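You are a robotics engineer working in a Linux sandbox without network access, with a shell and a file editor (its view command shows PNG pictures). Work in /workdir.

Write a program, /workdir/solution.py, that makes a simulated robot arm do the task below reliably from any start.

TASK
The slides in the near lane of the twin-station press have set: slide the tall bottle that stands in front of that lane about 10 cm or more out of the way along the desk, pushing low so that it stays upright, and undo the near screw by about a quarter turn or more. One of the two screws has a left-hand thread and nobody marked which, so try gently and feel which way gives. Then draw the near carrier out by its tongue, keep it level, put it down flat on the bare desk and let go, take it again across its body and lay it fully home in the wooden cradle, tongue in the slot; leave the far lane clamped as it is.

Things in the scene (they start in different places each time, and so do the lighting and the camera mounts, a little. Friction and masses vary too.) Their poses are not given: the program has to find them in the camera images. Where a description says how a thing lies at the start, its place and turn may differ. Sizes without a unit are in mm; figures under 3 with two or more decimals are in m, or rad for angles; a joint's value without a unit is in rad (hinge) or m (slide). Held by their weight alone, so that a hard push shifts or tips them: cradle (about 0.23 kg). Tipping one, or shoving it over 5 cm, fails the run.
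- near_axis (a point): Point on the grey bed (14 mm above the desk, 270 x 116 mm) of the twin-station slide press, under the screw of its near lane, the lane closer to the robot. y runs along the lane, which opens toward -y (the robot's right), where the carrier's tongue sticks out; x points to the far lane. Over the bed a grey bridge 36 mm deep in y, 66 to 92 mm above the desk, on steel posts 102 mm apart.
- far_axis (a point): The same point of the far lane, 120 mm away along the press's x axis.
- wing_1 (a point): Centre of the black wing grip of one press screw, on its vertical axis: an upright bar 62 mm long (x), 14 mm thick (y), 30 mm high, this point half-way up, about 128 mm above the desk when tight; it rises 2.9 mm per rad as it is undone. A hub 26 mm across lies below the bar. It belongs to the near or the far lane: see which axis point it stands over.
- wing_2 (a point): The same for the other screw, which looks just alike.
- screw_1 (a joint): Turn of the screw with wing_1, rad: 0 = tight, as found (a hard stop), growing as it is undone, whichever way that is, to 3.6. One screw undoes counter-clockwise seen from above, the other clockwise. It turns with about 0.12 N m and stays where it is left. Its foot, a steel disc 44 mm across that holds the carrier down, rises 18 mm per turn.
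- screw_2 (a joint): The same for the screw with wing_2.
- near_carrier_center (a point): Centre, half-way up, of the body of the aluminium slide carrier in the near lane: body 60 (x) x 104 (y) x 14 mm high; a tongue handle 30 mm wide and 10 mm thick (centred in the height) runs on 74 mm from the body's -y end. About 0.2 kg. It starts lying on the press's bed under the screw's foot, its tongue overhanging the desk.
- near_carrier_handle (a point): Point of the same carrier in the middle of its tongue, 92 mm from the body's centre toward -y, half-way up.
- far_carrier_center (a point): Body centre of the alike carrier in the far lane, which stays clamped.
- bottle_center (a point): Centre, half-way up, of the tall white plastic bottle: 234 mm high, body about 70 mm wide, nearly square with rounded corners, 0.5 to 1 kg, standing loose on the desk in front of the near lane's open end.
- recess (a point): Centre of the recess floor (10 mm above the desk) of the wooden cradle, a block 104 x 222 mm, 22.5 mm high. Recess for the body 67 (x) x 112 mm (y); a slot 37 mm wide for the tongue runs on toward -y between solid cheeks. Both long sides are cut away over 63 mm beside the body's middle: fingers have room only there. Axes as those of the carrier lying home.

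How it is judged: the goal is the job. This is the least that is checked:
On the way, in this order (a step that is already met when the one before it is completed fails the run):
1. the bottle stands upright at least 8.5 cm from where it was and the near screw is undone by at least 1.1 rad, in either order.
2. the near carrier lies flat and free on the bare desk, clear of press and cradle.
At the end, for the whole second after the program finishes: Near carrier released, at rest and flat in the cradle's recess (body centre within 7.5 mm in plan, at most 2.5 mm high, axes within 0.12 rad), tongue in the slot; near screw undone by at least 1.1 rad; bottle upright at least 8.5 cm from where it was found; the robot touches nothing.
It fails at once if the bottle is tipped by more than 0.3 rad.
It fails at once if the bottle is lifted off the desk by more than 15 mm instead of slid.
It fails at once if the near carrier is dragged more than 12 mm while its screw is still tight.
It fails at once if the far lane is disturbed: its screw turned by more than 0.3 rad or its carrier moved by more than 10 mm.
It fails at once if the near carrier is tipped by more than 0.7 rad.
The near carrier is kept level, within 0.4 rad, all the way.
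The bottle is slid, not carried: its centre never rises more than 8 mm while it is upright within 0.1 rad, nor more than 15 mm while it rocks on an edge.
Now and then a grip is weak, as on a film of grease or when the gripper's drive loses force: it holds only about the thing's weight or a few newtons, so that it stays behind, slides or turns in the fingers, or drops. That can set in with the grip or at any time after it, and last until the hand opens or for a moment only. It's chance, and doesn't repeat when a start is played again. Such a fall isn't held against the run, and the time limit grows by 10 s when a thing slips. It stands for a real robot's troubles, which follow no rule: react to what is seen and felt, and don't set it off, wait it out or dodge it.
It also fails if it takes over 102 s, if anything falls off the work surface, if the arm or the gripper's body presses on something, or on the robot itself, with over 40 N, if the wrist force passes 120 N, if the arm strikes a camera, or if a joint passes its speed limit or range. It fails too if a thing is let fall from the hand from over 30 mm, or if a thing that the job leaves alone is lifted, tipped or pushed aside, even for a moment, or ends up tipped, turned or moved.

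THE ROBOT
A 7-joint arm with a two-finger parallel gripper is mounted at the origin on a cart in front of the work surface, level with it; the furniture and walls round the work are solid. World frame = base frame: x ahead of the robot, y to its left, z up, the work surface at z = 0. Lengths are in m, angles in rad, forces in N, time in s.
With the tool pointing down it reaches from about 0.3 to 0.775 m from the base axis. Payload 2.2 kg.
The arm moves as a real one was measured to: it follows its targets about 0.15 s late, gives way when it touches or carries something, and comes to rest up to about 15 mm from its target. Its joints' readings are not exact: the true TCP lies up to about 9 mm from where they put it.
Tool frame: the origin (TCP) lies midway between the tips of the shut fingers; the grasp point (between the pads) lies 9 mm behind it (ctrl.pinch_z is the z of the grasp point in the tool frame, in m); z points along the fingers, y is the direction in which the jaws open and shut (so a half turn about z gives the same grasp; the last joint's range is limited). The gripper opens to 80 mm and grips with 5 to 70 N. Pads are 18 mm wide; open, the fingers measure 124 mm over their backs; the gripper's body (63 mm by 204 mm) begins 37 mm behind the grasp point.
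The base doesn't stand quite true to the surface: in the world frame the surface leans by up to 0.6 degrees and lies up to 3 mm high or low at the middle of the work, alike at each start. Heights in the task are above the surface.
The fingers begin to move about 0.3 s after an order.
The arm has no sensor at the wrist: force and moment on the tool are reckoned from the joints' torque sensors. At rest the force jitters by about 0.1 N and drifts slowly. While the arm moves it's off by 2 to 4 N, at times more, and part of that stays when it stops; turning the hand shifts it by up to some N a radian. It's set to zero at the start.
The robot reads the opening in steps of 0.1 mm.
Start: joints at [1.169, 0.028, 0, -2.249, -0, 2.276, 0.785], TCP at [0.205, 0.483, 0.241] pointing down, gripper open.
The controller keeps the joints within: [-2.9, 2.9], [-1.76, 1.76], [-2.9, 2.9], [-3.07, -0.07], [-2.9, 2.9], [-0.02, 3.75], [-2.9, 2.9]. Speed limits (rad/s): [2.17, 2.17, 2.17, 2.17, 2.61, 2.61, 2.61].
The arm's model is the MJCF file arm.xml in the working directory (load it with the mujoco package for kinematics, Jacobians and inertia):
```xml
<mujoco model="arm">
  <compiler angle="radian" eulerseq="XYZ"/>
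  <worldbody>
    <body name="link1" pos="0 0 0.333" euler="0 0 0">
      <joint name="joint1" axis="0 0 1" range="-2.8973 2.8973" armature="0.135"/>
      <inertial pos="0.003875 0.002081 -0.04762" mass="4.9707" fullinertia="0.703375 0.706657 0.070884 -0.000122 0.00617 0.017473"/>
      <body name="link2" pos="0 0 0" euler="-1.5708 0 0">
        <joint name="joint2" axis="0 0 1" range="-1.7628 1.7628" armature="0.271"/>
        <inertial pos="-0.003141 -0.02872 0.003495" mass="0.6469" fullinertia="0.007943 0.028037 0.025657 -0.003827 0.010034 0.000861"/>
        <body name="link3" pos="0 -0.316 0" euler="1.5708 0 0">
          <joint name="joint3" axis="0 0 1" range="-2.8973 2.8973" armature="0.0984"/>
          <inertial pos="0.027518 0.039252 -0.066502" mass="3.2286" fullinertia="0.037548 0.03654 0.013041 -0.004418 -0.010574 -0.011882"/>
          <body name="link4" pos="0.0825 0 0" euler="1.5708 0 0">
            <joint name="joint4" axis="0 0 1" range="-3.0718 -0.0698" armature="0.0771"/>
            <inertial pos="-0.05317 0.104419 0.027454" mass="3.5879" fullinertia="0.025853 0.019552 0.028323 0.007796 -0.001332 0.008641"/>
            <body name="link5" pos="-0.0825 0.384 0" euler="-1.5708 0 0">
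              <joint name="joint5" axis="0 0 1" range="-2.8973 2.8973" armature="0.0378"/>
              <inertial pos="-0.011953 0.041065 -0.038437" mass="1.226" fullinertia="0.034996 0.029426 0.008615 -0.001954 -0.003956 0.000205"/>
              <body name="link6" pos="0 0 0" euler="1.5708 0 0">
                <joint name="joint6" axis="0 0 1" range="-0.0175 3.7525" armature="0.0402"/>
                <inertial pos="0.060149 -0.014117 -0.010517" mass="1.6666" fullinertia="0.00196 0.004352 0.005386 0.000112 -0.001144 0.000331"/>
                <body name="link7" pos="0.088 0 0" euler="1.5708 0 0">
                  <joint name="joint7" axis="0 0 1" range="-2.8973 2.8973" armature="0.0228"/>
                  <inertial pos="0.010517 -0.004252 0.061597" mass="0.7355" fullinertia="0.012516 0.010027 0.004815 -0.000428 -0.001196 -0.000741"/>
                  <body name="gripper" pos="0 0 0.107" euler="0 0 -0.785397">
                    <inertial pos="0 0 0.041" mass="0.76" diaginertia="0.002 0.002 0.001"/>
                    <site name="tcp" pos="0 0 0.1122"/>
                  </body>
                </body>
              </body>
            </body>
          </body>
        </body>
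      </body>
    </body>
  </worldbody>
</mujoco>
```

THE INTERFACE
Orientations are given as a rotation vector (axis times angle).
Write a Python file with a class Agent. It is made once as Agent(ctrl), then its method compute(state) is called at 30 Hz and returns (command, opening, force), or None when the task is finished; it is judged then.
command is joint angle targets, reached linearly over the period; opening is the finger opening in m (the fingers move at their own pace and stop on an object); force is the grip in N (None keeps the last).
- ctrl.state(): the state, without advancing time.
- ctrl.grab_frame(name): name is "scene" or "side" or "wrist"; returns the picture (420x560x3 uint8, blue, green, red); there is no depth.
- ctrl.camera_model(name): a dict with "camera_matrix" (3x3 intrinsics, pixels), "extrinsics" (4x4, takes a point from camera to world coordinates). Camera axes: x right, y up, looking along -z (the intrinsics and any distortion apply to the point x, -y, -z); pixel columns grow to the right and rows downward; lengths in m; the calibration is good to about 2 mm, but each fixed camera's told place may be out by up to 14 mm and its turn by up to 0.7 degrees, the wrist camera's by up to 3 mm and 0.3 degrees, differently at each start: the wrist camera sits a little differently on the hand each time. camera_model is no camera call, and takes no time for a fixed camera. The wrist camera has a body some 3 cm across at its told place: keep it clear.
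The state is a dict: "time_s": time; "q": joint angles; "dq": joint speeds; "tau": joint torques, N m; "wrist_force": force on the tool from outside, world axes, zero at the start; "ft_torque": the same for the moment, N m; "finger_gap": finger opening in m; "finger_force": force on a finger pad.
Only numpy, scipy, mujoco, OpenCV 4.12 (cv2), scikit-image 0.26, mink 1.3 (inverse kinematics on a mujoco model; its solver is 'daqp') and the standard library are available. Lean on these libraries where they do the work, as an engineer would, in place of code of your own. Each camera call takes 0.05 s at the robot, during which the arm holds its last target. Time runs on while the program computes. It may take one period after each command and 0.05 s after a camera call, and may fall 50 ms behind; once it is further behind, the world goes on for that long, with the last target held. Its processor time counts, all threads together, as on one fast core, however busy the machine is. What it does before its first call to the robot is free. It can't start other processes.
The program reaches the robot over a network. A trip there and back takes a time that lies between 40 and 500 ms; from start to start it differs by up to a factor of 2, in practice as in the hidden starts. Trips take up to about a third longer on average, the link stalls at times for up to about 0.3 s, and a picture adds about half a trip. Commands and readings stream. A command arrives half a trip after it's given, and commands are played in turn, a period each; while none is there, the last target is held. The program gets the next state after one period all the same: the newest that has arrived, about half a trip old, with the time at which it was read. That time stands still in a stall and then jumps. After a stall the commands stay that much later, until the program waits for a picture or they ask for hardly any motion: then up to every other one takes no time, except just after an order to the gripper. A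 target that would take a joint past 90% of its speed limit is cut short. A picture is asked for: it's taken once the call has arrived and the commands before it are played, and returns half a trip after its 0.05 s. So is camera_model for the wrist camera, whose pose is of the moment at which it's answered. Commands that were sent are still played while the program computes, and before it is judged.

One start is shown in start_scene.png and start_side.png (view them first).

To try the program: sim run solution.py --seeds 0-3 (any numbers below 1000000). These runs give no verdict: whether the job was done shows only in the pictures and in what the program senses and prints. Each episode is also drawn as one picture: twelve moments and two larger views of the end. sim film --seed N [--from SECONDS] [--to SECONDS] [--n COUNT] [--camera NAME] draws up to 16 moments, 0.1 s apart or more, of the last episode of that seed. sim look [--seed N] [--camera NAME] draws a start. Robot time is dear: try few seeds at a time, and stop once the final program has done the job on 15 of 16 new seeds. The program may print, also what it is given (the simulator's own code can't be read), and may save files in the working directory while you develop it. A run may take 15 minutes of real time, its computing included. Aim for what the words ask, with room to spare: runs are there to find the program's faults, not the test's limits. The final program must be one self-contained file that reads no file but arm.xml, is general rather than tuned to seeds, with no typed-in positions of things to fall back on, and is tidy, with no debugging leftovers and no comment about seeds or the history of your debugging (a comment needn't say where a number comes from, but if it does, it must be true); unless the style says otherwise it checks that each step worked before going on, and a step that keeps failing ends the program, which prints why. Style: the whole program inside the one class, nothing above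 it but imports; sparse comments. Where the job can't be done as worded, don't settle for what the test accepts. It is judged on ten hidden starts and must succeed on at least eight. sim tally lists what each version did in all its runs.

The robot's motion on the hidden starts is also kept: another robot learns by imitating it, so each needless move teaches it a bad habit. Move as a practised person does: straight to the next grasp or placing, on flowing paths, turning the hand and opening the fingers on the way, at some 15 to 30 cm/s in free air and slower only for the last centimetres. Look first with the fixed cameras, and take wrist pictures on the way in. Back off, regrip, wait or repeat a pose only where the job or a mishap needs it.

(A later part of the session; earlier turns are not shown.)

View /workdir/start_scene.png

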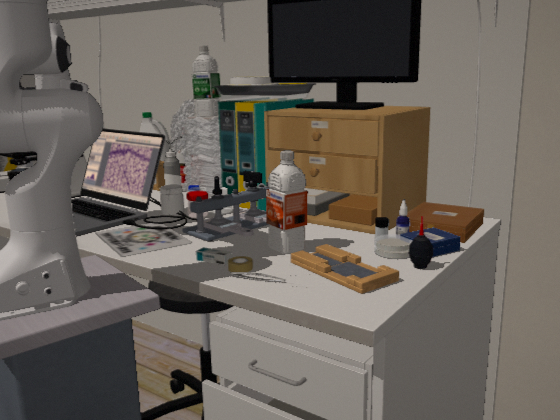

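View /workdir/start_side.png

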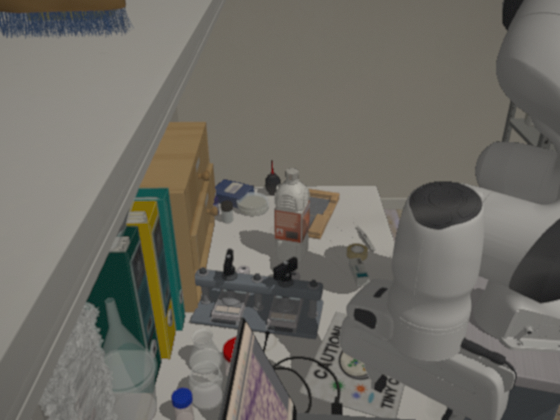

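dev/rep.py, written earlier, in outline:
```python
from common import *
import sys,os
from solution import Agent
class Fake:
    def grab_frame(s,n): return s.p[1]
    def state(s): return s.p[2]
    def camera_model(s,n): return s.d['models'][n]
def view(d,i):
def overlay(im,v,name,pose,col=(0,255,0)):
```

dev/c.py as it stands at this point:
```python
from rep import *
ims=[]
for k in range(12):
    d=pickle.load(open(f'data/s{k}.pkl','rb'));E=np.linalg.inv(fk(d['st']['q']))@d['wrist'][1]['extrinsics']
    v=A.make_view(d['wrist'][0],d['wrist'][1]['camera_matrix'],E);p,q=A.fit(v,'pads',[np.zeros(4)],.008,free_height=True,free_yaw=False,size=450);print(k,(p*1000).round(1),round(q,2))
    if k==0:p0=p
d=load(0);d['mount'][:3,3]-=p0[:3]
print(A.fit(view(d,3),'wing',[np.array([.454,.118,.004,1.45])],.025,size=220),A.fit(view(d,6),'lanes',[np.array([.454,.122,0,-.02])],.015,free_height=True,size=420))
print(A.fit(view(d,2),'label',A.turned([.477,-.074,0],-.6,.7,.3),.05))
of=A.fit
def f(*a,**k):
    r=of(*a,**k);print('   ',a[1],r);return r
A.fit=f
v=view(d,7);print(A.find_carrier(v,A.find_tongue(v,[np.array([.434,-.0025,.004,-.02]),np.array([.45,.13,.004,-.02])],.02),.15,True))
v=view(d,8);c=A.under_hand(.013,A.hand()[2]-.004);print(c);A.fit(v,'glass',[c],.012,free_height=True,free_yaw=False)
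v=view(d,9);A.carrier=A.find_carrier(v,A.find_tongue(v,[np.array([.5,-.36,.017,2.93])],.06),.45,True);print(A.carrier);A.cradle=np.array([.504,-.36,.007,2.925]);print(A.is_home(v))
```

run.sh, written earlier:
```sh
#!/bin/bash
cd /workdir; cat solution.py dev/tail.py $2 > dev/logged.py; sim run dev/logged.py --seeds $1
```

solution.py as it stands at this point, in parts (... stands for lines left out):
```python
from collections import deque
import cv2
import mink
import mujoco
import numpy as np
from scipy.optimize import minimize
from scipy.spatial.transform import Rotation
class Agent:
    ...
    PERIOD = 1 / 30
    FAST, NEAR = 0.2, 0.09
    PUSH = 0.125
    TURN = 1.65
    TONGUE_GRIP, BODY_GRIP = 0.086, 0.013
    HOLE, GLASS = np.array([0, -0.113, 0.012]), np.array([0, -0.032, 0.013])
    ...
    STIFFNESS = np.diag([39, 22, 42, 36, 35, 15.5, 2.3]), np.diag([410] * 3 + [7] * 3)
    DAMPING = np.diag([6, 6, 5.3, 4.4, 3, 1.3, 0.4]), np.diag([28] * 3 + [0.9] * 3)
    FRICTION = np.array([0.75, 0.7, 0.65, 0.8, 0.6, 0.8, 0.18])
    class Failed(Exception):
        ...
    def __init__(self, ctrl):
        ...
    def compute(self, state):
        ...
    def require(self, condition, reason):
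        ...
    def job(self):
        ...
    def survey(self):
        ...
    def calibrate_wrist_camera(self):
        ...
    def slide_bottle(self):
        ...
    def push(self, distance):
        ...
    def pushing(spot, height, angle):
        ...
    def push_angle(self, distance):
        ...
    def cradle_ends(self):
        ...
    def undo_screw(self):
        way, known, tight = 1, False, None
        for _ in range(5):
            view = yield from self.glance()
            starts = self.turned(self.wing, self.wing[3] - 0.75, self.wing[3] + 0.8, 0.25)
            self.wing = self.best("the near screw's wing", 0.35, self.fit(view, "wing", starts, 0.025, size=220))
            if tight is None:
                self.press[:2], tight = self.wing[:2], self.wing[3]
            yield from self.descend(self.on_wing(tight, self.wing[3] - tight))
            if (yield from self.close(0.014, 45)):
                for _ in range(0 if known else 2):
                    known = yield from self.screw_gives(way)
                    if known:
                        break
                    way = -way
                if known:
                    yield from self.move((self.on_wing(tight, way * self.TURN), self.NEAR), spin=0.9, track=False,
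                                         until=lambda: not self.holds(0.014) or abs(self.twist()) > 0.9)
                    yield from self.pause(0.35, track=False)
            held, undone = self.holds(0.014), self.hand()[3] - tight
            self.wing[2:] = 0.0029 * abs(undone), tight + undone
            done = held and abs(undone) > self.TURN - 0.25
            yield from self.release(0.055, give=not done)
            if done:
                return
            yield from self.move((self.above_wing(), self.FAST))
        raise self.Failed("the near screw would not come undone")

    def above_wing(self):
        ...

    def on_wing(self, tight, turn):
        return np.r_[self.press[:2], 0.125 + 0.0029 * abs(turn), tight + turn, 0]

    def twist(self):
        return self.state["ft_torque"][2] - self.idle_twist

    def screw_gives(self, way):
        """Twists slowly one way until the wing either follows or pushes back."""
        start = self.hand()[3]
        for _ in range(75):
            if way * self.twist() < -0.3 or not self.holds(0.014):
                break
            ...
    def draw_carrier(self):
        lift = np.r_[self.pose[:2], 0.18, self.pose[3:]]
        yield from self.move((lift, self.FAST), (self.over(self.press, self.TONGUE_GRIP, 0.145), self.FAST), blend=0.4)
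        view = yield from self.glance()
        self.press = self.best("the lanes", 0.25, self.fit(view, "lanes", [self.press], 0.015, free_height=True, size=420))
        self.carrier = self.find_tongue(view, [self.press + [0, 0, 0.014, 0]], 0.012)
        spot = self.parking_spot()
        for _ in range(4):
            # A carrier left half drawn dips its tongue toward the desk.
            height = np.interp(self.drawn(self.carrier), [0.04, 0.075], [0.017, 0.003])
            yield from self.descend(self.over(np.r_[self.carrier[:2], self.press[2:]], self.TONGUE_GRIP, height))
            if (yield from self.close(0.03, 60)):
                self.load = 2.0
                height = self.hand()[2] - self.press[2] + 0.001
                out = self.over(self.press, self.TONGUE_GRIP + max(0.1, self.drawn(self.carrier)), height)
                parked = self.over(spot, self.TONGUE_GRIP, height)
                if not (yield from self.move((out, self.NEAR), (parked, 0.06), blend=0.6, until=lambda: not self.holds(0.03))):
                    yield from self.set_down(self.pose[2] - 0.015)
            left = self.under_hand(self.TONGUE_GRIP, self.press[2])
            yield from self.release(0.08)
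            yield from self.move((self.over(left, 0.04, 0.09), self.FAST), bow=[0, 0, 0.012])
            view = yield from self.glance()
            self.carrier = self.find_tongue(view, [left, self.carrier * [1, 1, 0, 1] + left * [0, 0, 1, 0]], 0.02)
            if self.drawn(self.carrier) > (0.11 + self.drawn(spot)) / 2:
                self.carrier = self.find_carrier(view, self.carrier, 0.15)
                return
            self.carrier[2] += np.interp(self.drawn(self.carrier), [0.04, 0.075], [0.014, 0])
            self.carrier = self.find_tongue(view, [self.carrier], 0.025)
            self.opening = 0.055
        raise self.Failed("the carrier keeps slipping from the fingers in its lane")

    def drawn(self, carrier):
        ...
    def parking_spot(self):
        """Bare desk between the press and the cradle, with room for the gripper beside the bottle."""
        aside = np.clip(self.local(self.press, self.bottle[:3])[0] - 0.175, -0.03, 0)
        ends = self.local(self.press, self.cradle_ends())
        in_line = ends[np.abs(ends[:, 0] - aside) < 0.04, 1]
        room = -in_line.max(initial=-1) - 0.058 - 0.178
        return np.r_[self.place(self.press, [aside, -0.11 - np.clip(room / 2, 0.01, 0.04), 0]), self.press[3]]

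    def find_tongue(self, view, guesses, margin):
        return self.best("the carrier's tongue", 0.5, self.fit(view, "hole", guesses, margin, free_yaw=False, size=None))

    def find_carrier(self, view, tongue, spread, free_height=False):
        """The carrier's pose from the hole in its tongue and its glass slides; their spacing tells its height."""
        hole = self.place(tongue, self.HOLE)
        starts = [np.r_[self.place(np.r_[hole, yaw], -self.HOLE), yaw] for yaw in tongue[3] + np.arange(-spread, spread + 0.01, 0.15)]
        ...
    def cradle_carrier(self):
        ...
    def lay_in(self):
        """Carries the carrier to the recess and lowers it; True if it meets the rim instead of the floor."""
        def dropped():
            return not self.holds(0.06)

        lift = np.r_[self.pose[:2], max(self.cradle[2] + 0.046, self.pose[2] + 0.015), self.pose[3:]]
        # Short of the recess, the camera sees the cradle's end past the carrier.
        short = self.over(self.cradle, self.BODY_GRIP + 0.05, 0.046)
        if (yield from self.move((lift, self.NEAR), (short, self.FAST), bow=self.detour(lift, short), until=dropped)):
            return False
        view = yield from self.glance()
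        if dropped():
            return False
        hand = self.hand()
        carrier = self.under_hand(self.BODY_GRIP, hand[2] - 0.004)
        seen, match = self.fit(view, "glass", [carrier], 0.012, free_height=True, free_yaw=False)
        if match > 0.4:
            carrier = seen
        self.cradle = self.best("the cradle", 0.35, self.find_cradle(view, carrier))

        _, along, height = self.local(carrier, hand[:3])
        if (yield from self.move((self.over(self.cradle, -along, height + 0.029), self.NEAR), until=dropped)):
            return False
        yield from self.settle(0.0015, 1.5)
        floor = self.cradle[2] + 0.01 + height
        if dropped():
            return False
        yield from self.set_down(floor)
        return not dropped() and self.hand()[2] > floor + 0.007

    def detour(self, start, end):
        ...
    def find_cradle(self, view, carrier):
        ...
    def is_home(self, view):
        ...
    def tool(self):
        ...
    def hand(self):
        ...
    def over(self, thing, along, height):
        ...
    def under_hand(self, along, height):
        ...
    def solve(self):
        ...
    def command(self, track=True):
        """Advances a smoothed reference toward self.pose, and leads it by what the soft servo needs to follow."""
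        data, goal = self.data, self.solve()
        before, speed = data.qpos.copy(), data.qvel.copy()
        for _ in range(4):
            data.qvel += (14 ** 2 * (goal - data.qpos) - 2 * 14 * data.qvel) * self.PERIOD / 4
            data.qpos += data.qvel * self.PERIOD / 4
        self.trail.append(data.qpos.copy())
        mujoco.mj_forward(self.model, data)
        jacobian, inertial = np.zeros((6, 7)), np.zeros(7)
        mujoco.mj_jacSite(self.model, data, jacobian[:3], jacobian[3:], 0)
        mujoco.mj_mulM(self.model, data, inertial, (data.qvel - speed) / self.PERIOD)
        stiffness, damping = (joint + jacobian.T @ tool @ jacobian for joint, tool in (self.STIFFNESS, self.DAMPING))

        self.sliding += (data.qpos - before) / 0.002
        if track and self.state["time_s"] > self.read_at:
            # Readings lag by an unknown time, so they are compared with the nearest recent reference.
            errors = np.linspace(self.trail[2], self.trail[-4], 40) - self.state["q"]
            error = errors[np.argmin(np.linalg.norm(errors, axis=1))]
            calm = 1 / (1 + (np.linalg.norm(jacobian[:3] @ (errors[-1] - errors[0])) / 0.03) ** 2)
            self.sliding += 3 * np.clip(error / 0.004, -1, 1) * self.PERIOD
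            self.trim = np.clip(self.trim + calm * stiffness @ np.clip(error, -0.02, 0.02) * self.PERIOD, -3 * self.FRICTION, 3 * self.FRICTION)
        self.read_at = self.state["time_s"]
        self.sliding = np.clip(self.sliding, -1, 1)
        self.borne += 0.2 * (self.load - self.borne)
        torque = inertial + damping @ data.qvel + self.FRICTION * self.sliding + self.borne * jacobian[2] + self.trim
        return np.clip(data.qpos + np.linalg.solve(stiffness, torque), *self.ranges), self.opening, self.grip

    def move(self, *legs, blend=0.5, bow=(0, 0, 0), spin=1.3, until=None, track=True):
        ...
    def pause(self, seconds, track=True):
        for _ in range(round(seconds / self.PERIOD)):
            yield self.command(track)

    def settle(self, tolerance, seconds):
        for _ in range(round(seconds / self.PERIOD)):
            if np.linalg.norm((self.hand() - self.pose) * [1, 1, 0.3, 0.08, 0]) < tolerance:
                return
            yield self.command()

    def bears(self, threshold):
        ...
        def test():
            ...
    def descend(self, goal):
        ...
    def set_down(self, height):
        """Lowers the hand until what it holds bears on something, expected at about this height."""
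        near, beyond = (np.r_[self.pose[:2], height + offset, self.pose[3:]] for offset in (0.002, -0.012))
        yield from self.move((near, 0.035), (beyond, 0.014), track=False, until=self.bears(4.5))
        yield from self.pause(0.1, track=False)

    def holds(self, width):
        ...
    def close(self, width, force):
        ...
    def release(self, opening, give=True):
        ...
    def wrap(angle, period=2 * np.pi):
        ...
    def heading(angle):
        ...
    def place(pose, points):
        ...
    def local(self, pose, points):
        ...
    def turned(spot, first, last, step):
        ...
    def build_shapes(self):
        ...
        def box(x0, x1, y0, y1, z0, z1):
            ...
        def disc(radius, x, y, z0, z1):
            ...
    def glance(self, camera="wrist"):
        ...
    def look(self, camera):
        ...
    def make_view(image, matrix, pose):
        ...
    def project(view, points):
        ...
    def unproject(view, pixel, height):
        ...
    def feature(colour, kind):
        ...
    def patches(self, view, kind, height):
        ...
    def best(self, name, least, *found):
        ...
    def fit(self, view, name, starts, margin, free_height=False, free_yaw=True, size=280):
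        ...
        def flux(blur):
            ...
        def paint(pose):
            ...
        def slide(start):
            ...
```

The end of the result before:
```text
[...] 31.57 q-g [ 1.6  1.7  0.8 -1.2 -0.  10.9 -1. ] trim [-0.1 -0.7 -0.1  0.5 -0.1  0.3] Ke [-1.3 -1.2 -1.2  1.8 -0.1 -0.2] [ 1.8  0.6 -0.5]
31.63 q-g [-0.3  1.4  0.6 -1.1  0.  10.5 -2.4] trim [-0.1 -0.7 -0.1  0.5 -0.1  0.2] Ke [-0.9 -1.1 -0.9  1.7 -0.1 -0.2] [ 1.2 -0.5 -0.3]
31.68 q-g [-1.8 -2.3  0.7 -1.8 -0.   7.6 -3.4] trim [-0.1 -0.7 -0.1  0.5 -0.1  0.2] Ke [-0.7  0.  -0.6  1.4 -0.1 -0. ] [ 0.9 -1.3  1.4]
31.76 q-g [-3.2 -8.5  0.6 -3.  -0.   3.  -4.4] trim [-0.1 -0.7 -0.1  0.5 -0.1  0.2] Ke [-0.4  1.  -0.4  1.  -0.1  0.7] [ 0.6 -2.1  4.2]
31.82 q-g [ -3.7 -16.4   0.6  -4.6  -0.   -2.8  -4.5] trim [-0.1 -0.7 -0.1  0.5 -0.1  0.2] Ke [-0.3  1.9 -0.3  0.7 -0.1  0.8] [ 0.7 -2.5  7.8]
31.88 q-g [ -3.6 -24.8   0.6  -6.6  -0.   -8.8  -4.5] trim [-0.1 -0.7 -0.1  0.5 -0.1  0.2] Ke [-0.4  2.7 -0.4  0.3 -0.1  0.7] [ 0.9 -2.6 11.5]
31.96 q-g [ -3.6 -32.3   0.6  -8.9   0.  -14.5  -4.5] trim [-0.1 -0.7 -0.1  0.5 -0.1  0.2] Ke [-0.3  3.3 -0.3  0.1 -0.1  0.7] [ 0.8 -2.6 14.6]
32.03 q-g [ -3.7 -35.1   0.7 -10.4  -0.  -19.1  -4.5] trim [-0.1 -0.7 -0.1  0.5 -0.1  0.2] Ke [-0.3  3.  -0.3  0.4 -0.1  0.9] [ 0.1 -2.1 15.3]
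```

```bash
cd /workdir; python - <<'E'
s=open('solution.py').read()
def rep(a,b):
    global s
    assert s.count(a)==1,a
    s=s.replace(a,b)
rep('''        torque = inertial + damping @ data.qvel + self.FRICTION * self.sliding + self.borne * jacobian[2] + self.trim
''','''        friction = self.FRICTION * (self.sliding + np.tanh(data.qvel / 0.04)) / 2
        torque = inertial + damping @ data.qvel + friction + self.borne * jacobian[2] + self.trim
''')
rep('''        for _ in range(round(seconds / self.PERIOD)):
            if np.linalg.norm((self.hand() - self.pose) * [1, 1, 0.3, 0.08, 0]) < tolerance:
                return
''','''        steady = 0
        for _ in range(round(seconds / self.PERIOD)):
            close = np.linalg.norm((self.hand() - self.pose) * [1, 1, 0.3, 0.08, 0]) < tolerance
            steady = steady + 1 if close else 0
            if steady > 2:
                return
''')
rep("self.settle(0.0015, 1.5)","self.settle(0.002, 1.5)")
rep("(0.002, -0.012))","(0.004, -0.012))")
rep("(beyond, 0.014), track=False, until","(beyond, 0.014), until")
a=s.index("        aside = np.clip(");b=s.index("\n    def find_tongue")
s=s[:a]+'''        ends = self.local(self.press, self.cradle_ends())[:, :2]
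        least = np.clip(self.local(self.press, self.bottle[:3])[0] - 0.172, -0.028, 0)

        def merit(spot):
            from_bed = -spot[1] - 0.11
            from_cradle = np.linalg.norm(ends - spot - [0, -0.111], axis=1).min() - 0.015
            return min(from_bed, 1.5 * from_cradle) + 0.2 * spot[0]

        spot = max(((x, y) for x in np.linspace(least, -0.028, 5) for y in np.linspace(-0.118, -0.154, 13)), key=merit)
        return np.r_[self.place(self.press, [*spot, 0]), self.press[3]]
'''+s[b:]
rep('''            yield from self.release(0.08)
            yield from self.move((self.over(left, 0.04, 0.09), self.FAST), bow=[0, 0, 0.012])
''','''            yield from self.release(0.055)
            yield from self.move((self.over(left, 0.04, 0.095), self.FAST), bow=[0, 0, 0.012])
            self.opening = 0.08
''')
open('solution.py','w').write(s)
E
cat > dev/sum.py <<'E'
from rep import *
ims=[]
for k in range(int(sys.argv[1]),int(sys.argv[2])+1):
    d=load(k);print('--- r',k,' '.join(f'{f[2]}:{f[7]:.2f}' for f in d['fits']))
    print('\n'.join('   '+e for e in d['ev'] if any(w in e for w in ('close','touch','HOME','spot','gives',' carrier ','INJECT'))))
    L=d['log'];mz=[l[0]['ft_torque'][2] for l in L if 'screw_gives' in l[5]]
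    if mz: print('   twist',np.round([min(mz)-mz[0],max(mz)-mz[0]],2),'settle',sum('settle' in l[5] for l in L),'q6max %.3f q4min %.3f q7'%(max(l[0]['q'][5] for l in L),min(l[0]['q'][3] for l in L)),np.percentile([l[0]['q'][6] for l in L],[0,100]).round(2))
    w=drawn(d);w=w[3:5]+w[-4:];ims+=[cv2.resize(x,(320,240),interpolation=cv2.INTER_AREA) for x in w]
tile(ims,6)
E
dev/run.sh 8-11; python dev/sum.py 4 7
```

View /workdir/pics/a.png

```text
seed 8: ran (37.43 s, 0.24 s of it while the program computed)
  peaks (forces smoothed over 0.04 s; joint_speed as a share of its limit): {'wrist_N': 5.18, 'joint_speed': 0.75}
  printed:
    saved r 5
seed 9: ran (37.54 s, 0.25 s of it while the program computed)
  peaks (forces smoothed over 0.04 s; joint_speed as a share of its limit): {'wrist_N': 7.33, 'joint_speed': 0.75}
  printed:
    saved r 4
seed 10: ran (44.87 s, 0.31 s of it while the program computed)
  peaks (forces smoothed over 0.04 s; joint_speed as a share of its limit): {'wrist_N': 16.0, 'joint_speed': 0.75}
  printed:
    Stopped: cannot see the cradle
    saved r 6
seed 11: ran (47.03 s, 0.27 s of it while the program computed)
  peaks (forces smoothed over 0.04 s; joint_speed as a share of its limit): {'wrist_N': 12.17, 'joint_speed': 0.75}
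  printed:
    saved r 7
seed 8 drawn, picture: /workdir/pics/film_21_8.png
seed 9 drawn, picture: /workdir/pics/film_21_9.png
seed 10 drawn, picture: /workdir/pics/film_21_10.png
seed 11 drawn, picture: /workdir/pics/film_21_11.png
4 run
--- r 4 label:0.72 press:0.47 wing:0.80 label:0.68 cradle:0.83 pads:0.58 label:0.51 cradle:0.69 label:0.66 wing:0.79 lanes:0.50 hole:0.73 hole:0.94 glass:0.50 glass:0.39 cradle:0.71 hole:0.87 glass:0.54 cradle:0.69
   12.1 close 0.014 True 0.0138 err [0.001, 0.0009, -0.0002, -0.0023, 0.0]
   13.2 gives 1 True
   20.8 spot [-0.0037, -0.127, 0.0] bottle [0.1683, -0.1984, -0.0066] [0.6476, -0.1003, 0.0, 0.3791] cradle end -0.2552
   22.8 close 0.03 True 0.0293 err [0.0001, 0.0003, 0.0002, -0.003, 0.0]
   25.0 touch - expected 0.0006
   26.8 carrier [0.4713, -0.037, 0.0066, 0.0584] rel [-0.0048, -0.1268, -0.0]
   28.6 close 0.06 True 0.0594 err [-0.001, -0.0001, -0.0002, -0.0014, 0.0]
   34.1 touch - expected 0.0048
   36.1 carrier [0.5083, -0.3161, 0.0154, -2.9319] rel [0.0189, -0.4073, 0.0087]
   36.1 HOME True [[-0.0014, 0.0044, -0.0005], [-0.0007, 0.0044, -0.0005]]
   twist [-0.3   0.01] settle 18 q6max 3.645 q4min -2.943 q7 [-2.84  2.32]
--- r 5 label:0.65 press:0.53 wing:0.82 label:0.72 cradle:0.71 pads:0.58 label:0.49 cradle:0.63 label:0.78 wing:0.84 lanes:0.51 hole:0.75 hole:0.96 glass:0.64 glass:0.56 cradle:0.43 hole:0.84 glass:0.69 cradle:0.70
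   12.4 close 0.014 True 0.0138 err [0.0002, 0.0005, -0.001, -0.0011, 0.0]
   13.6 gives 1 True
   20.5 spot [-0.028, -0.154, 0.0] bottle [0.144, -0.227, -0.0114] [0.6152, -0.083, -0.0, -0.3072] cradle end -0.3138
   22.4 close 0.03 True 0.0284 err [-0.0001, 0.0001, 0.0004, -0.0055, 0.0]
   24.9 touch - expected -0.0004
   26.8 carrier [0.4384, -0.0242, 0.0114, 0.0669] rel [-0.0277, -0.1548, 0.0]
   28.5 close 0.06 True 0.0588 err [-0.0007, -0.0006, 0.0003, 0.0006, 0.0]
   34.2 touch - expected -0.0008
   36.0 carrier [0.4581, -0.3308, 0.0168, -3.0936] rel [-0.0316, -0.462, 0.0054]
   36.0 HOME True [[-0.0035, 0.0041, 0.0018], [-0.0028, 0.0041, 0.0018]]
   twist [-0.44  0.01] settle 15 q6max 3.647 q4min -2.983 q7 [-2.5  2.4]
--- r 6 label:0.66 press:0.48 wing:0.71 label:0.67 cradle:0.85 pads:0.59 label:0.51 cradle:0.73 label:0.65 wing:0.88 lanes:0.51 hole:0.75 hole:0.96 glass:0.69 glass:0.55 cradle:0.56 glass:0.55 cradle:0.38 hole:0.72 glass:0.53 cradle:0.77 glass:0.55 cradle:0.70 glass:0.56 cradle:0.34
   13.1 close 0.014 True 0.0138 err [0.0005, 0.0002, -0.0002, -0.0013, 0.0]
   13.6 gives 1 False
   14.7 gives -1 True
   19.2 spot [-0.005, -0.148, 0.0] bottle [0.167, -0.2177, -0.008] [0.6217, -0.1379, -0.0, -0.0148] cradle end -0.2975
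   21.2 close 0.03 True 0.0292 err [-0.0008, -0.0, -0.0001, -0.0073, 0.0]
   23.7 touch - expected -0.0002
   25.5 carrier [0.455, -0.058, 0.008, -0.0665] rel [-0.0046, -0.1488, 0.0]
   27.5 close 0.06 True 0.0594 err [-0.0017, -0.0003, -0.0005, 0.0009, 0.0]
   32.3 touch - expected 0.0178
   35.2 touch - expected 0.0182
   37.1 carrier [0.4685, -0.3423, 0.0202, 3.0752] rel [0.0274, -0.4316, 0.0123]
   37.1 HOME False [[-0.0022, -0.0079, 0.0057], [-0.003, -0.0079, 0.0057]]
   39.1 close 0.06 True 0.0595 err [0.0004, -0.0001, 0.0052, -0.0015, 0.0]
   42.1 touch - expected 0.0122
   twist [-0.49  0.26] settle 42 q6max 3.649 q4min -2.986 q7 [-2.54  2.44]
--- r 7 label:0.68 press:0.53 wing:0.86 label:0.72 cradle:0.84 pads:0.59 label:0.46 cradle:0.73 label:0.72 wing:0.81 lanes:0.42 hole:0.74 hole:0.93 glass:0.80 glass:0.74 cradle:0.57 glass:0.74 cradle:0.38 hole:0.75 glass:0.68 cradle:0.77 glass:0.38 cradle:0.68 hole:0.77 glass:0.70 cradle:0.68
   12.7 close 0.014 True 0.0138 err [0.0003, 0.0007, 0.0001, 0.0006, 0.0]
   13.8 gives 1 True
   20.7 spot [-0.028, -0.154, 0.0] bottle [0.134, -0.2181, -0.0093] [0.5711, -0.1166, 0.0, -0.2206] cradle end -0.3561
   22.6 close 0.03 True 0.0289 err [0.0001, 0.0001, 0.0004, -0.0032, 0.0]
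   25.1 touch - expected -0.0005
   26.9 carrier [0.4136, -0.0449, 0.0093, -0.0708] rel [-0.0272, -0.1552, 0.0]
   28.7 close 0.06 True 0.059 err [-0.0007, -0.0006, 0.0006, 0.0005, 0.0]
   34.0 touch - expected 0.018
   36.8 touch - expected 0.0184
   38.6 carrier [0.4655, -0.3934, 0.0196, -2.9658] rel [0.0437, -0.5003, 0.0103]
   38.6 HOME True [[-0.0019, -0.0055, 0.0044], [-0.0007, -0.0055, 0.0044]]
   40.7 close 0.06 True 0.0596 err [-0.0015, 0.0001, -0.0001, -0.0033, 0.0]
   43.6 touch - expected 0.0037
   45.6 carrier [0.4654, -0.3962, 0.0213, -2.9428] rel [0.0438, -0.5031, 0.012]
   45.6 HOME True [[0.001, -0.0022, 0.004], [0.0001, -0.0022, 0.004]]
   twist [-0.08  0.02] settle 48 q6max 3.651 q4min -3.003 q7 [-2.52  2.49]
```

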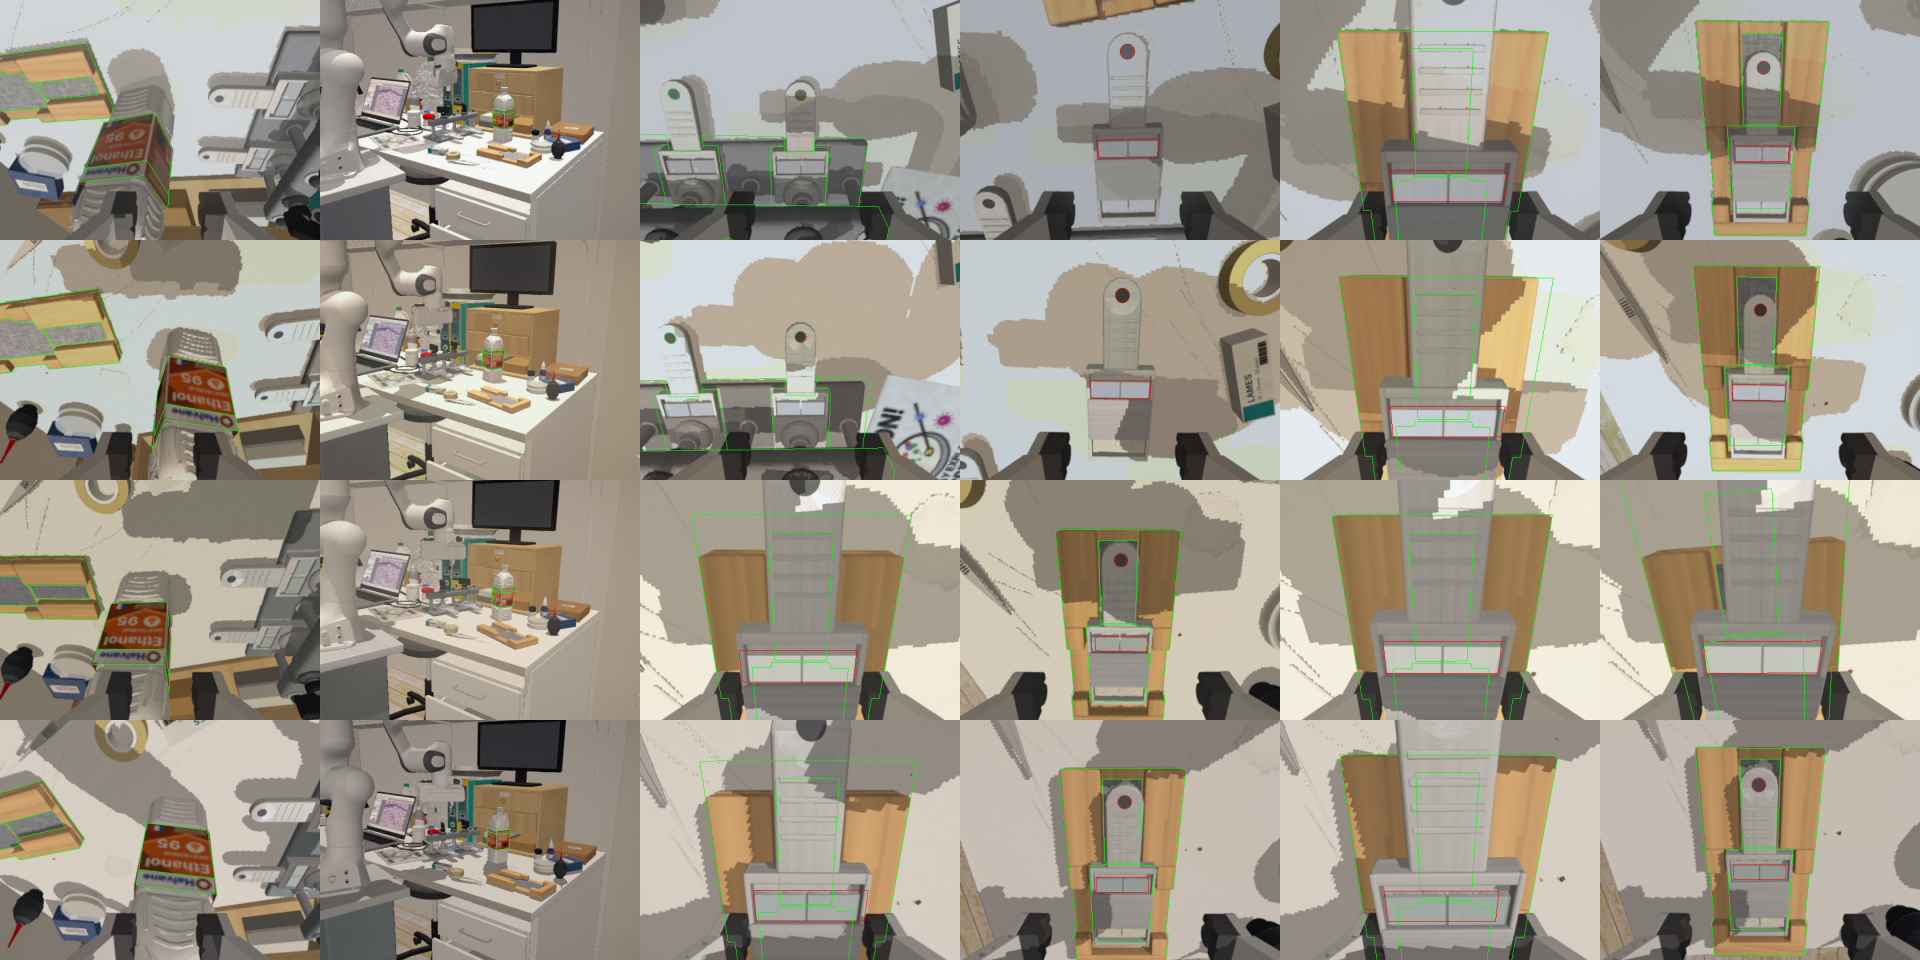

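```bash
cd /workdir; for k in 4 5 6 7; do python dev/rep.py $k | grep -E "fit (0|1|3|4|5|6|8|9|1[0-9]) |angle|release"| cut -c1-130; echo; done; cat > dev/c.py <<'E'
from rep import *
ims=[]
for k in (4,5,6,7):
    d=load(k);v=view(d,8);ims.append(drawn(d)[8])
    for kind in ('wood','glass'): ims.append(cv2.cvtColor(np.clip((A.feature(v['colour'],kind)+.1)*400,0,255).astype('u1'),8))
tile(ims,3)
E
python dev/c.py
```

View /workdir/pics/a.png

```text
0.4 fit 0 label [0.5161, -0.0695, 0.0, 0.2981] d [0.0087, -0.03, 0.0, 0.2981] q 0.72 cpu 0.0
0.4 fit 0 press [0.466, 0.1258, 0.0, 0.0756] d [-0.0501, -0.0247, 0.0, 0.0756] q 0.47 cpu 0.02
0.4 fit 0 wing [0.4647, 0.1302, 0.0, 2.1427] d [-0.0013, 0.0044, 0.0, 0.5427] q 0.8 cpu 0.01
0.4 fit 1 label [0.5468, -0.0687, 0.0, 0.2169] d [0.0307, 0.0008, 0.0, -0.0812] q 0.68 cpu 0.0
0.4 fit 1 cradle [0.5044, -0.2728, 0.0, 3.3552] d [0.0227, -0.0178, 0.0, 0.2052] q 0.83 cpu 0.05
0.4 angle 0.06
4.3 fit 3 label [0.5169, -0.1126, 0.0, 0.3791] d [0.0008, -0.0431, 0.0, 0.3791] q 0.51 cpu 0.02
4.3 fit 3 cradle [0.511, -0.3146, 0.0, 3.3607] d [0.0058, 0.0013, 0.0, 0.0054] q 0.69 cpu 0.02
4.3 angle 0.14
10.1 fit 4 label [0.6774, -0.0564, 0.0, 0.0495] d [0.0508, 0.0075, 0.0, -0.1505] q 0.66 cpu 0.01
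10.3 fit 5 wing [0.466, 0.0902, 0.0, 2.2089] d [-0.0009, 0.0075, -0.0, 0.0661] q 0.79 cpu 0.02
15.3 release [0.4673, 0.0926, 0.1294, 3.8257, 0.0] err [0.0013, 0.0024, -0.0003, -0.0331, 0.0] 0.0138
20.8 fit 6 lanes [0.4702, 0.0899, 0.0066, 0.0472] d [0.0042, -0.0003, 0.0066, -0.0284] q 0.5 cpu 0.03
20.8 fit 6 hole [0.4704, 0.0891, 0.0206, 0.0472] d [0.0003, -0.0008, 0.0, 0.0] q 0.73 cpu 0.0
25.0 release [0.4766, -0.1225, 0.0105, -1.5302, 0.0] err [0.0002, 0.0005, 0.0061, -0.0065, 0.0] 0.0293
32.2 fit 8 glass [0.5013, -0.2651, 0.049, 3.3664] d [-0.0001, -0.001, -0.0001, 0.0] q 0.39 cpu 0.01
32.2 fit 8 cradle [0.5085, -0.3111, 0.0052, 3.361] d [-0.0026, 0.0036, -0.0015, 0.0003] q 0.71 cpu 0.03
34.1 release [0.5065, -0.2989, 0.024, 1.79, 0.0] err [0.0008, -0.0005, 0.0057, -0.0003, 0.0] 0.0594
36.1 fit 9 hole [0.5093, -0.3159, 0.0152, 3.3607] d [0.0, -0.0043, 0.0, 0.0] q 0.87 cpu 0.01
36.1 fit 9 glass [0.5088, -0.3161, 0.0152, 3.3657] d [-0.0006, -0.0002, 0.0, 0.0049] q 0.54 cpu 0.01
36.1 fit 9 cradle [0.5069, -0.3119, 0.0059, 3.3603] d [-0.0015, -0.0008, 0.0007, -0.0007] q 0.69 cpu 0.03

0.3 fit 0 label [0.4967, -0.1092, -0.0, -0.284] d [0.0029, -0.0282, -0.0, -0.284] q 0.65 cpu 0.01
0.3 fit 0 press [0.4538, 0.1151, -0.0, 0.0661] d [-0.0429, 0.0043, 0.0, 0.0661] q 0.53 cpu 0.02
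0.3 fit 0 wing [0.4529, 0.1159, -0.0, 1.5897] d [-0.0009, 0.0008, 0.0, -0.0103] q 0.82 cpu 0.01
0.3 fit 1 label [0.5082, -0.0869, -0.0, -0.3047] d [0.0115, 0.0223, -0.0, -0.0207] q 0.72 cpu 0.0
0.3 fit 1 cradle [0.466, -0.3365, -0.0, 3.2171] d [0.016, -0.0135, -0.0, 0.0671] q 0.71 cpu 0.05
0.3 angle -0.1
4.3 fit 3 label [0.4962, -0.0813, -0.0, -0.3072] d [-0.0005, 0.0279, 0.0, -0.3072] q 0.49 cpu 0.02
4.3 fit 3 cradle [0.4585, -0.3271, -0.0, 3.2073] d [-0.007, -0.0185, 0.0, -0.0098] q 0.63 cpu 0.02
4.3 angle -0.1
10.3 fit 4 label [0.6272, -0.0886, -0.0, -0.1695] d [0.0394, 0.0063, 0.0, -0.3695] q 0.78 cpu 0.01
10.4 fit 5 wing [0.4555, 0.1348, -0.0, 1.549] d [0.0022, -0.0082, -0.0, -0.0406] q 0.84 cpu 0.02
15.6 release [0.4579, 0.1365, 0.1288, 3.184, 0.0] err [0.0023, 0.0017, -0.001, -0.0151, 0.0] 0.0138
20.5 fit 6 lanes [0.4542, 0.1323, 0.0114, 0.0767] d [-0.0013, -0.0025, 0.0114, 0.0106] q 0.51 cpu 0.03
20.5 fit 6 hole [0.4536, 0.1324, 0.0254, 0.0767] d [-0.0006, 0.0001, 0.0, 0.0] q 0.75 cpu 0.0
24.9 release [0.4441, -0.1102, 0.0144, -1.4932, 0.0] err [-0.0007, -0.001, 0.0064, 0.0009, 0.0] 0.0284
32.0 fit 8 glass [0.4578, -0.2759, 0.0508, 3.2112] d [0.0016, 0.0001, -0.0028, 0.0] q 0.56 cpu 0.01
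32.0 fit 8 cradle [0.4597, -0.3252, 0.0123, 3.2031] d [0.0012, 0.0019, 0.0009, -0.0042] q 0.43 cpu 0.04
34.2 release [0.4587, -0.312, 0.0284, 1.6313, 0.0] err [-0.0002, 0.0003, 0.0063, -0.001, 0.0] 0.0588
36.0 fit 9 hole [0.4594, -0.3299, 0.0223, 3.2021] d [-0.0001, -0.0049, 0.0, 0.0] q 0.84 cpu 0.0
36.0 fit 9 glass [0.4583, -0.3277, 0.0223, 3.1999] d [-0.0012, 0.0022, 0.0, -0.0022] q 0.69 cpu 0.01
36.0 fit 9 cradle [0.4553, -0.3268, 0.005, 3.1984] d [-0.0044, -0.0016, -0.0073, -0.0047] q 0.7 cpu 0.03

0.4 fit 0 label [0.494, -0.1017, -0.0, 0.0089] d [0.0041, -0.0268, -0.0, 0.0089] q 0.66 cpu 0.01
0.4 fit 0 press [0.4697, 0.118, -0.0, -0.0665] d [-0.0243, -0.0002, 0.0, -0.0665] q 0.48 cpu 0.02
0.4 fit 0 wing [0.467, 0.1199, -0.0, 1.3225] d [-0.0028, 0.0019, 0.0, -0.2775] q 0.71 cpu 0.01
0.4 fit 1 label [0.5316, -0.0912, -0.0, -0.0069] d [0.0376, 0.0105, 0.0, -0.0158] q 0.67 cpu 0.0
0.4 fit 1 cradle [0.4711, -0.3164, 0.0, 3.0585] d [0.0118, -0.0114, 0.0, -0.0915] q 0.85 cpu 0.05
0.4 angle -0.1
4.5 fit 3 label [0.4915, -0.1305, -0.0, -0.0148] d [-0.0025, -0.0287, 0.0, -0.0148] q 0.51 cpu 0.02
4.5 fit 3 cradle [0.4697, -0.3526, 0.0, 3.0692] d [0.001, -0.0075, 0.0, 0.0107] q 0.73 cpu 0.01
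4.5 angle -0.1
10.9 fit 4 label [0.6618, -0.0986, -0.0, -0.1384] d [0.0506, 0.0006, 0.0, -0.3384] q 0.65 cpu 0.01
11.2 fit 5 wing [0.4669, 0.0924, -0.0, 1.2697] d [-0.0004, 0.0031, -0.0, -0.0528] q 0.88 cpu 0.02
16.7 release [0.4669, 0.0945, 0.1295, -0.3706, 0.0] err [-0.0, 0.0021, -0.0003, 0.0097, 0.0] 0.0138
19.2 fit 6 lanes [0.4692, 0.0902, 0.008, -0.0647] d [0.0023, -0.0022, 0.008, 0.0018] q 0.51 cpu 0.03
19.2 fit 6 hole [0.4692, 0.0901, 0.022, -0.0647] d [0.0, -0.0001, -0.0, 0.0] q 0.75 cpu 0.0
23.7 release [0.449, -0.1439, 0.0107, -1.6335, 0.0] err [-0.0, -0.0008, 0.0079, 0.002, 0.0] 0.0292
30.9 fit 8 glass [0.4729, -0.3004, 0.0526, 3.0732] d [-0.0021, 0.0012, 0.002, 0.0] q 0.55 cpu 0.01
30.9 fit 8 cradle [0.4682, -0.3301, 0.0052, 3.0719] d [-0.0015, 0.0225, -0.0028, 0.0028] q 0.56 cpu 0.03
33.7 fit 9 glass [0.4703, -0.281, 0.0446, 3.071] d [-0.002, 0.0015, 0.0025, 0.0] q 0.55 cpu 0.01
33.7 fit 9 cradle [0.4682, -0.3293, 0.0054, 3.0673] d [-0.0, 0.0009, 0.0002, -0.0046] q 0.38 cpu 0.03
35.2 release [0.4692, -0.3179, 0.0351, 1.4938, 0.0] err [0.0002, -0.0002, 0.0141, -0.0027, 0.0] 0.0594
37.1 fit 10 hole [0.4673, -0.3431, 0.0154, 3.0646] d [-0.0009, -0.0123, -0.0, 0.0] q 0.72 cpu 0.01
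37.1 fit 10 glass [0.4674, -0.3452, 0.0154, 3.0467] d [0.0001, -0.0021, 0.0, -0.0179] q 0.53 cpu 0.01
37.1 fit 10 cradle [0.4646, -0.3499, 0.0046, 3.0649] d [-0.0036, -0.0206, -0.0008, -0.0024] q 0.77 cpu 0.04
40.3 fit 11 glass [0.4695, -0.2965, 0.0436, 3.0663] d [0.0003, 0.0056, 0.0017, 0.0] q 0.55 cpu 0.01
40.3 fit 11 cradle [0.4659, -0.349, 0.0056, 3.069] d [0.0013, 0.0009, 0.001, 0.0041] q 0.7 cpu 0.03
43.4 fit 12 glass [0.4706, -0.2968, 0.0455, 3.0717] d [0.0003, 0.0057, 0.0016, 0.0] q 0.56 cpu 0.01
43.4 fit 12 cradle [0.4672, -0.3292, 0.0055, 3.1533] d [0.0014, 0.0198, -0.0001, 0.0843] q 0.34 cpu 0.04

0.3 fit 0 label [0.4858, -0.1135, 0.0, -0.1619] d [0.0032, -0.0297, 0.0, -0.1619] q 0.68 cpu 0.01
0.3 fit 0 press [0.4748, 0.1078, 0.0, -0.071] d [-0.0111, 0.0013, 0.0, -0.071] q 0.53 cpu 0.02
0.3 fit 0 wing [0.4732, 0.1077, 0.0, 1.1465] d [-0.0016, -0.0, 0.0, -0.4535] q 0.86 cpu 0.01
0.3 fit 1 label [0.434, -0.1287, 0.0, -0.2079] d [-0.0518, -0.0152, 0.0, -0.046] q 0.72 cpu 0.01
0.3 fit 1 cradle [0.4961, -0.406, -0.0, 3.3385] d [0.0199, -0.0178, -0.0, 0.1885] q 0.84 cpu 0.05
0.3 angle -0.1
4.4 fit 3 label [0.4585, -0.1062, 0.0, -0.2206] d [-0.0273, 0.0073, 0.0, -0.2206] q 0.46 cpu 0.01
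4.4 fit 3 cradle [0.4698, -0.4017, -0.0, 3.3303] d [0.001, -0.0029, 0.0, -0.0083] q 0.73 cpu 0.02
4.4 angle -0.1
10.7 fit 4 label [0.5466, -0.1391, 0.0, -0.2047] d [0.033, -0.0024, 0.0, -0.4047] q 0.72 cpu 0.01
10.9 fit 5 wing [0.4512, 0.113, 0.0, 1.1219] d [0.0037, -0.0021, -0.0, -0.0246] q 0.81 cpu 0.02
15.9 release [0.4527, 0.1136, 0.1298, 2.7566, 0.0] err [0.0015, 0.0006, -0.0, -0.0153, 0.0] 0.0138
20.7 fit 6 lanes [0.4492, 0.1085, 0.0093, -0.0547] d [-0.002, -0.0044, 0.0093, 0.0164] q 0.42 cpu 0.03
20.7 fit 6 hole [0.4488, 0.1079, 0.0233, -0.0547] d [-0.0004, -0.0006, -0.0, 0.0] q 0.74 cpu 0.0
25.1 release [0.4078, -0.1299, 0.0123, -1.6248, 0.0] err [-0.0003, -0.0004, 0.007, 0.0006, 0.0] 0.0289
32.4 fit 8 glass [0.4595, -0.3521, 0.0512, 3.3337] d [-0.0024, -0.0005, -0.0008, 0.0] q 0.74 cpu 0.01
32.4 fit 8 cradle [0.4639, -0.3803, 0.0056, 3.3319] d [-0.006, 0.0214, -0.0037, 0.0016] q 0.57 cpu 0.03
35.2 fit 9 glass [0.4554, -0.332, 0.0428, 3.331] d [0.001, 0.0007, -0.0002, 0.0] q 0.74 cpu 0.01
35.2 fit 9 cradle [0.4645, -0.3812, 0.0057, 3.3343] d [0.0006, -0.0009, 0.0002, 0.0024] q 0.38 cpu 0.03
36.8 release [0.4618, -0.3686, 0.0383, 1.7609, 0.0] err [-0.0003, 0.0003, 0.013, -0.0026, 0.0] 0.059
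38.6 fit 10 hole [0.4673, -0.3938, 0.0157, 3.3317] d [0.0031, -0.0125, -0.0, 0.0] q 0.75 cpu 0.01
38.6 fit 10 glass [0.4666, -0.3957, 0.0157, 3.335] d [-0.0007, -0.0019, 0.0, 0.0033] q 0.68 cpu 0.01
38.6 fit 10 cradle [0.4663, -0.3988, 0.0052, 3.332] d [0.0018, -0.0176, -0.0005, -0.0023] q 0.77 cpu 0.03
41.9 fit 11 glass [0.4554, -0.3519, 0.0442, 3.3339] d [-0.003, -0.0004, -0.0001, 0.0] q 0.38 cpu 0.01
41.9 fit 11 cradle [0.4674, -0.3972, 0.0062, 3.33] d [0.0011, 0.0016, 0.001, -0.002] q 0.68 cpu 0.02
43.6 release [0.4652, -0.3843, 0.0239, 1.759, 0.0] err [0.0002, 0.0001, 0.004, -0.0002, 0.0] 0.0596
45.6 fit 12 hole [0.4644, -0.3971, 0.0162, 3.3298] d [-0.0033, 0.0, 0.0, 0.0] q 0.77 cpu 0.01
45.6 fit 12 glass [0.4658, -0.3991, 0.0162, 3.3349] d [0.0014, -0.002, 0.0, 0.0051] q 0.7 cpu 0.01
45.6 fit 12 cradle [0.4656, -0.3984, 0.0073, 3.3294] d [-0.0018, -0.0012, 0.0011, -0.0006] q 0.68 cpu 0.03
```

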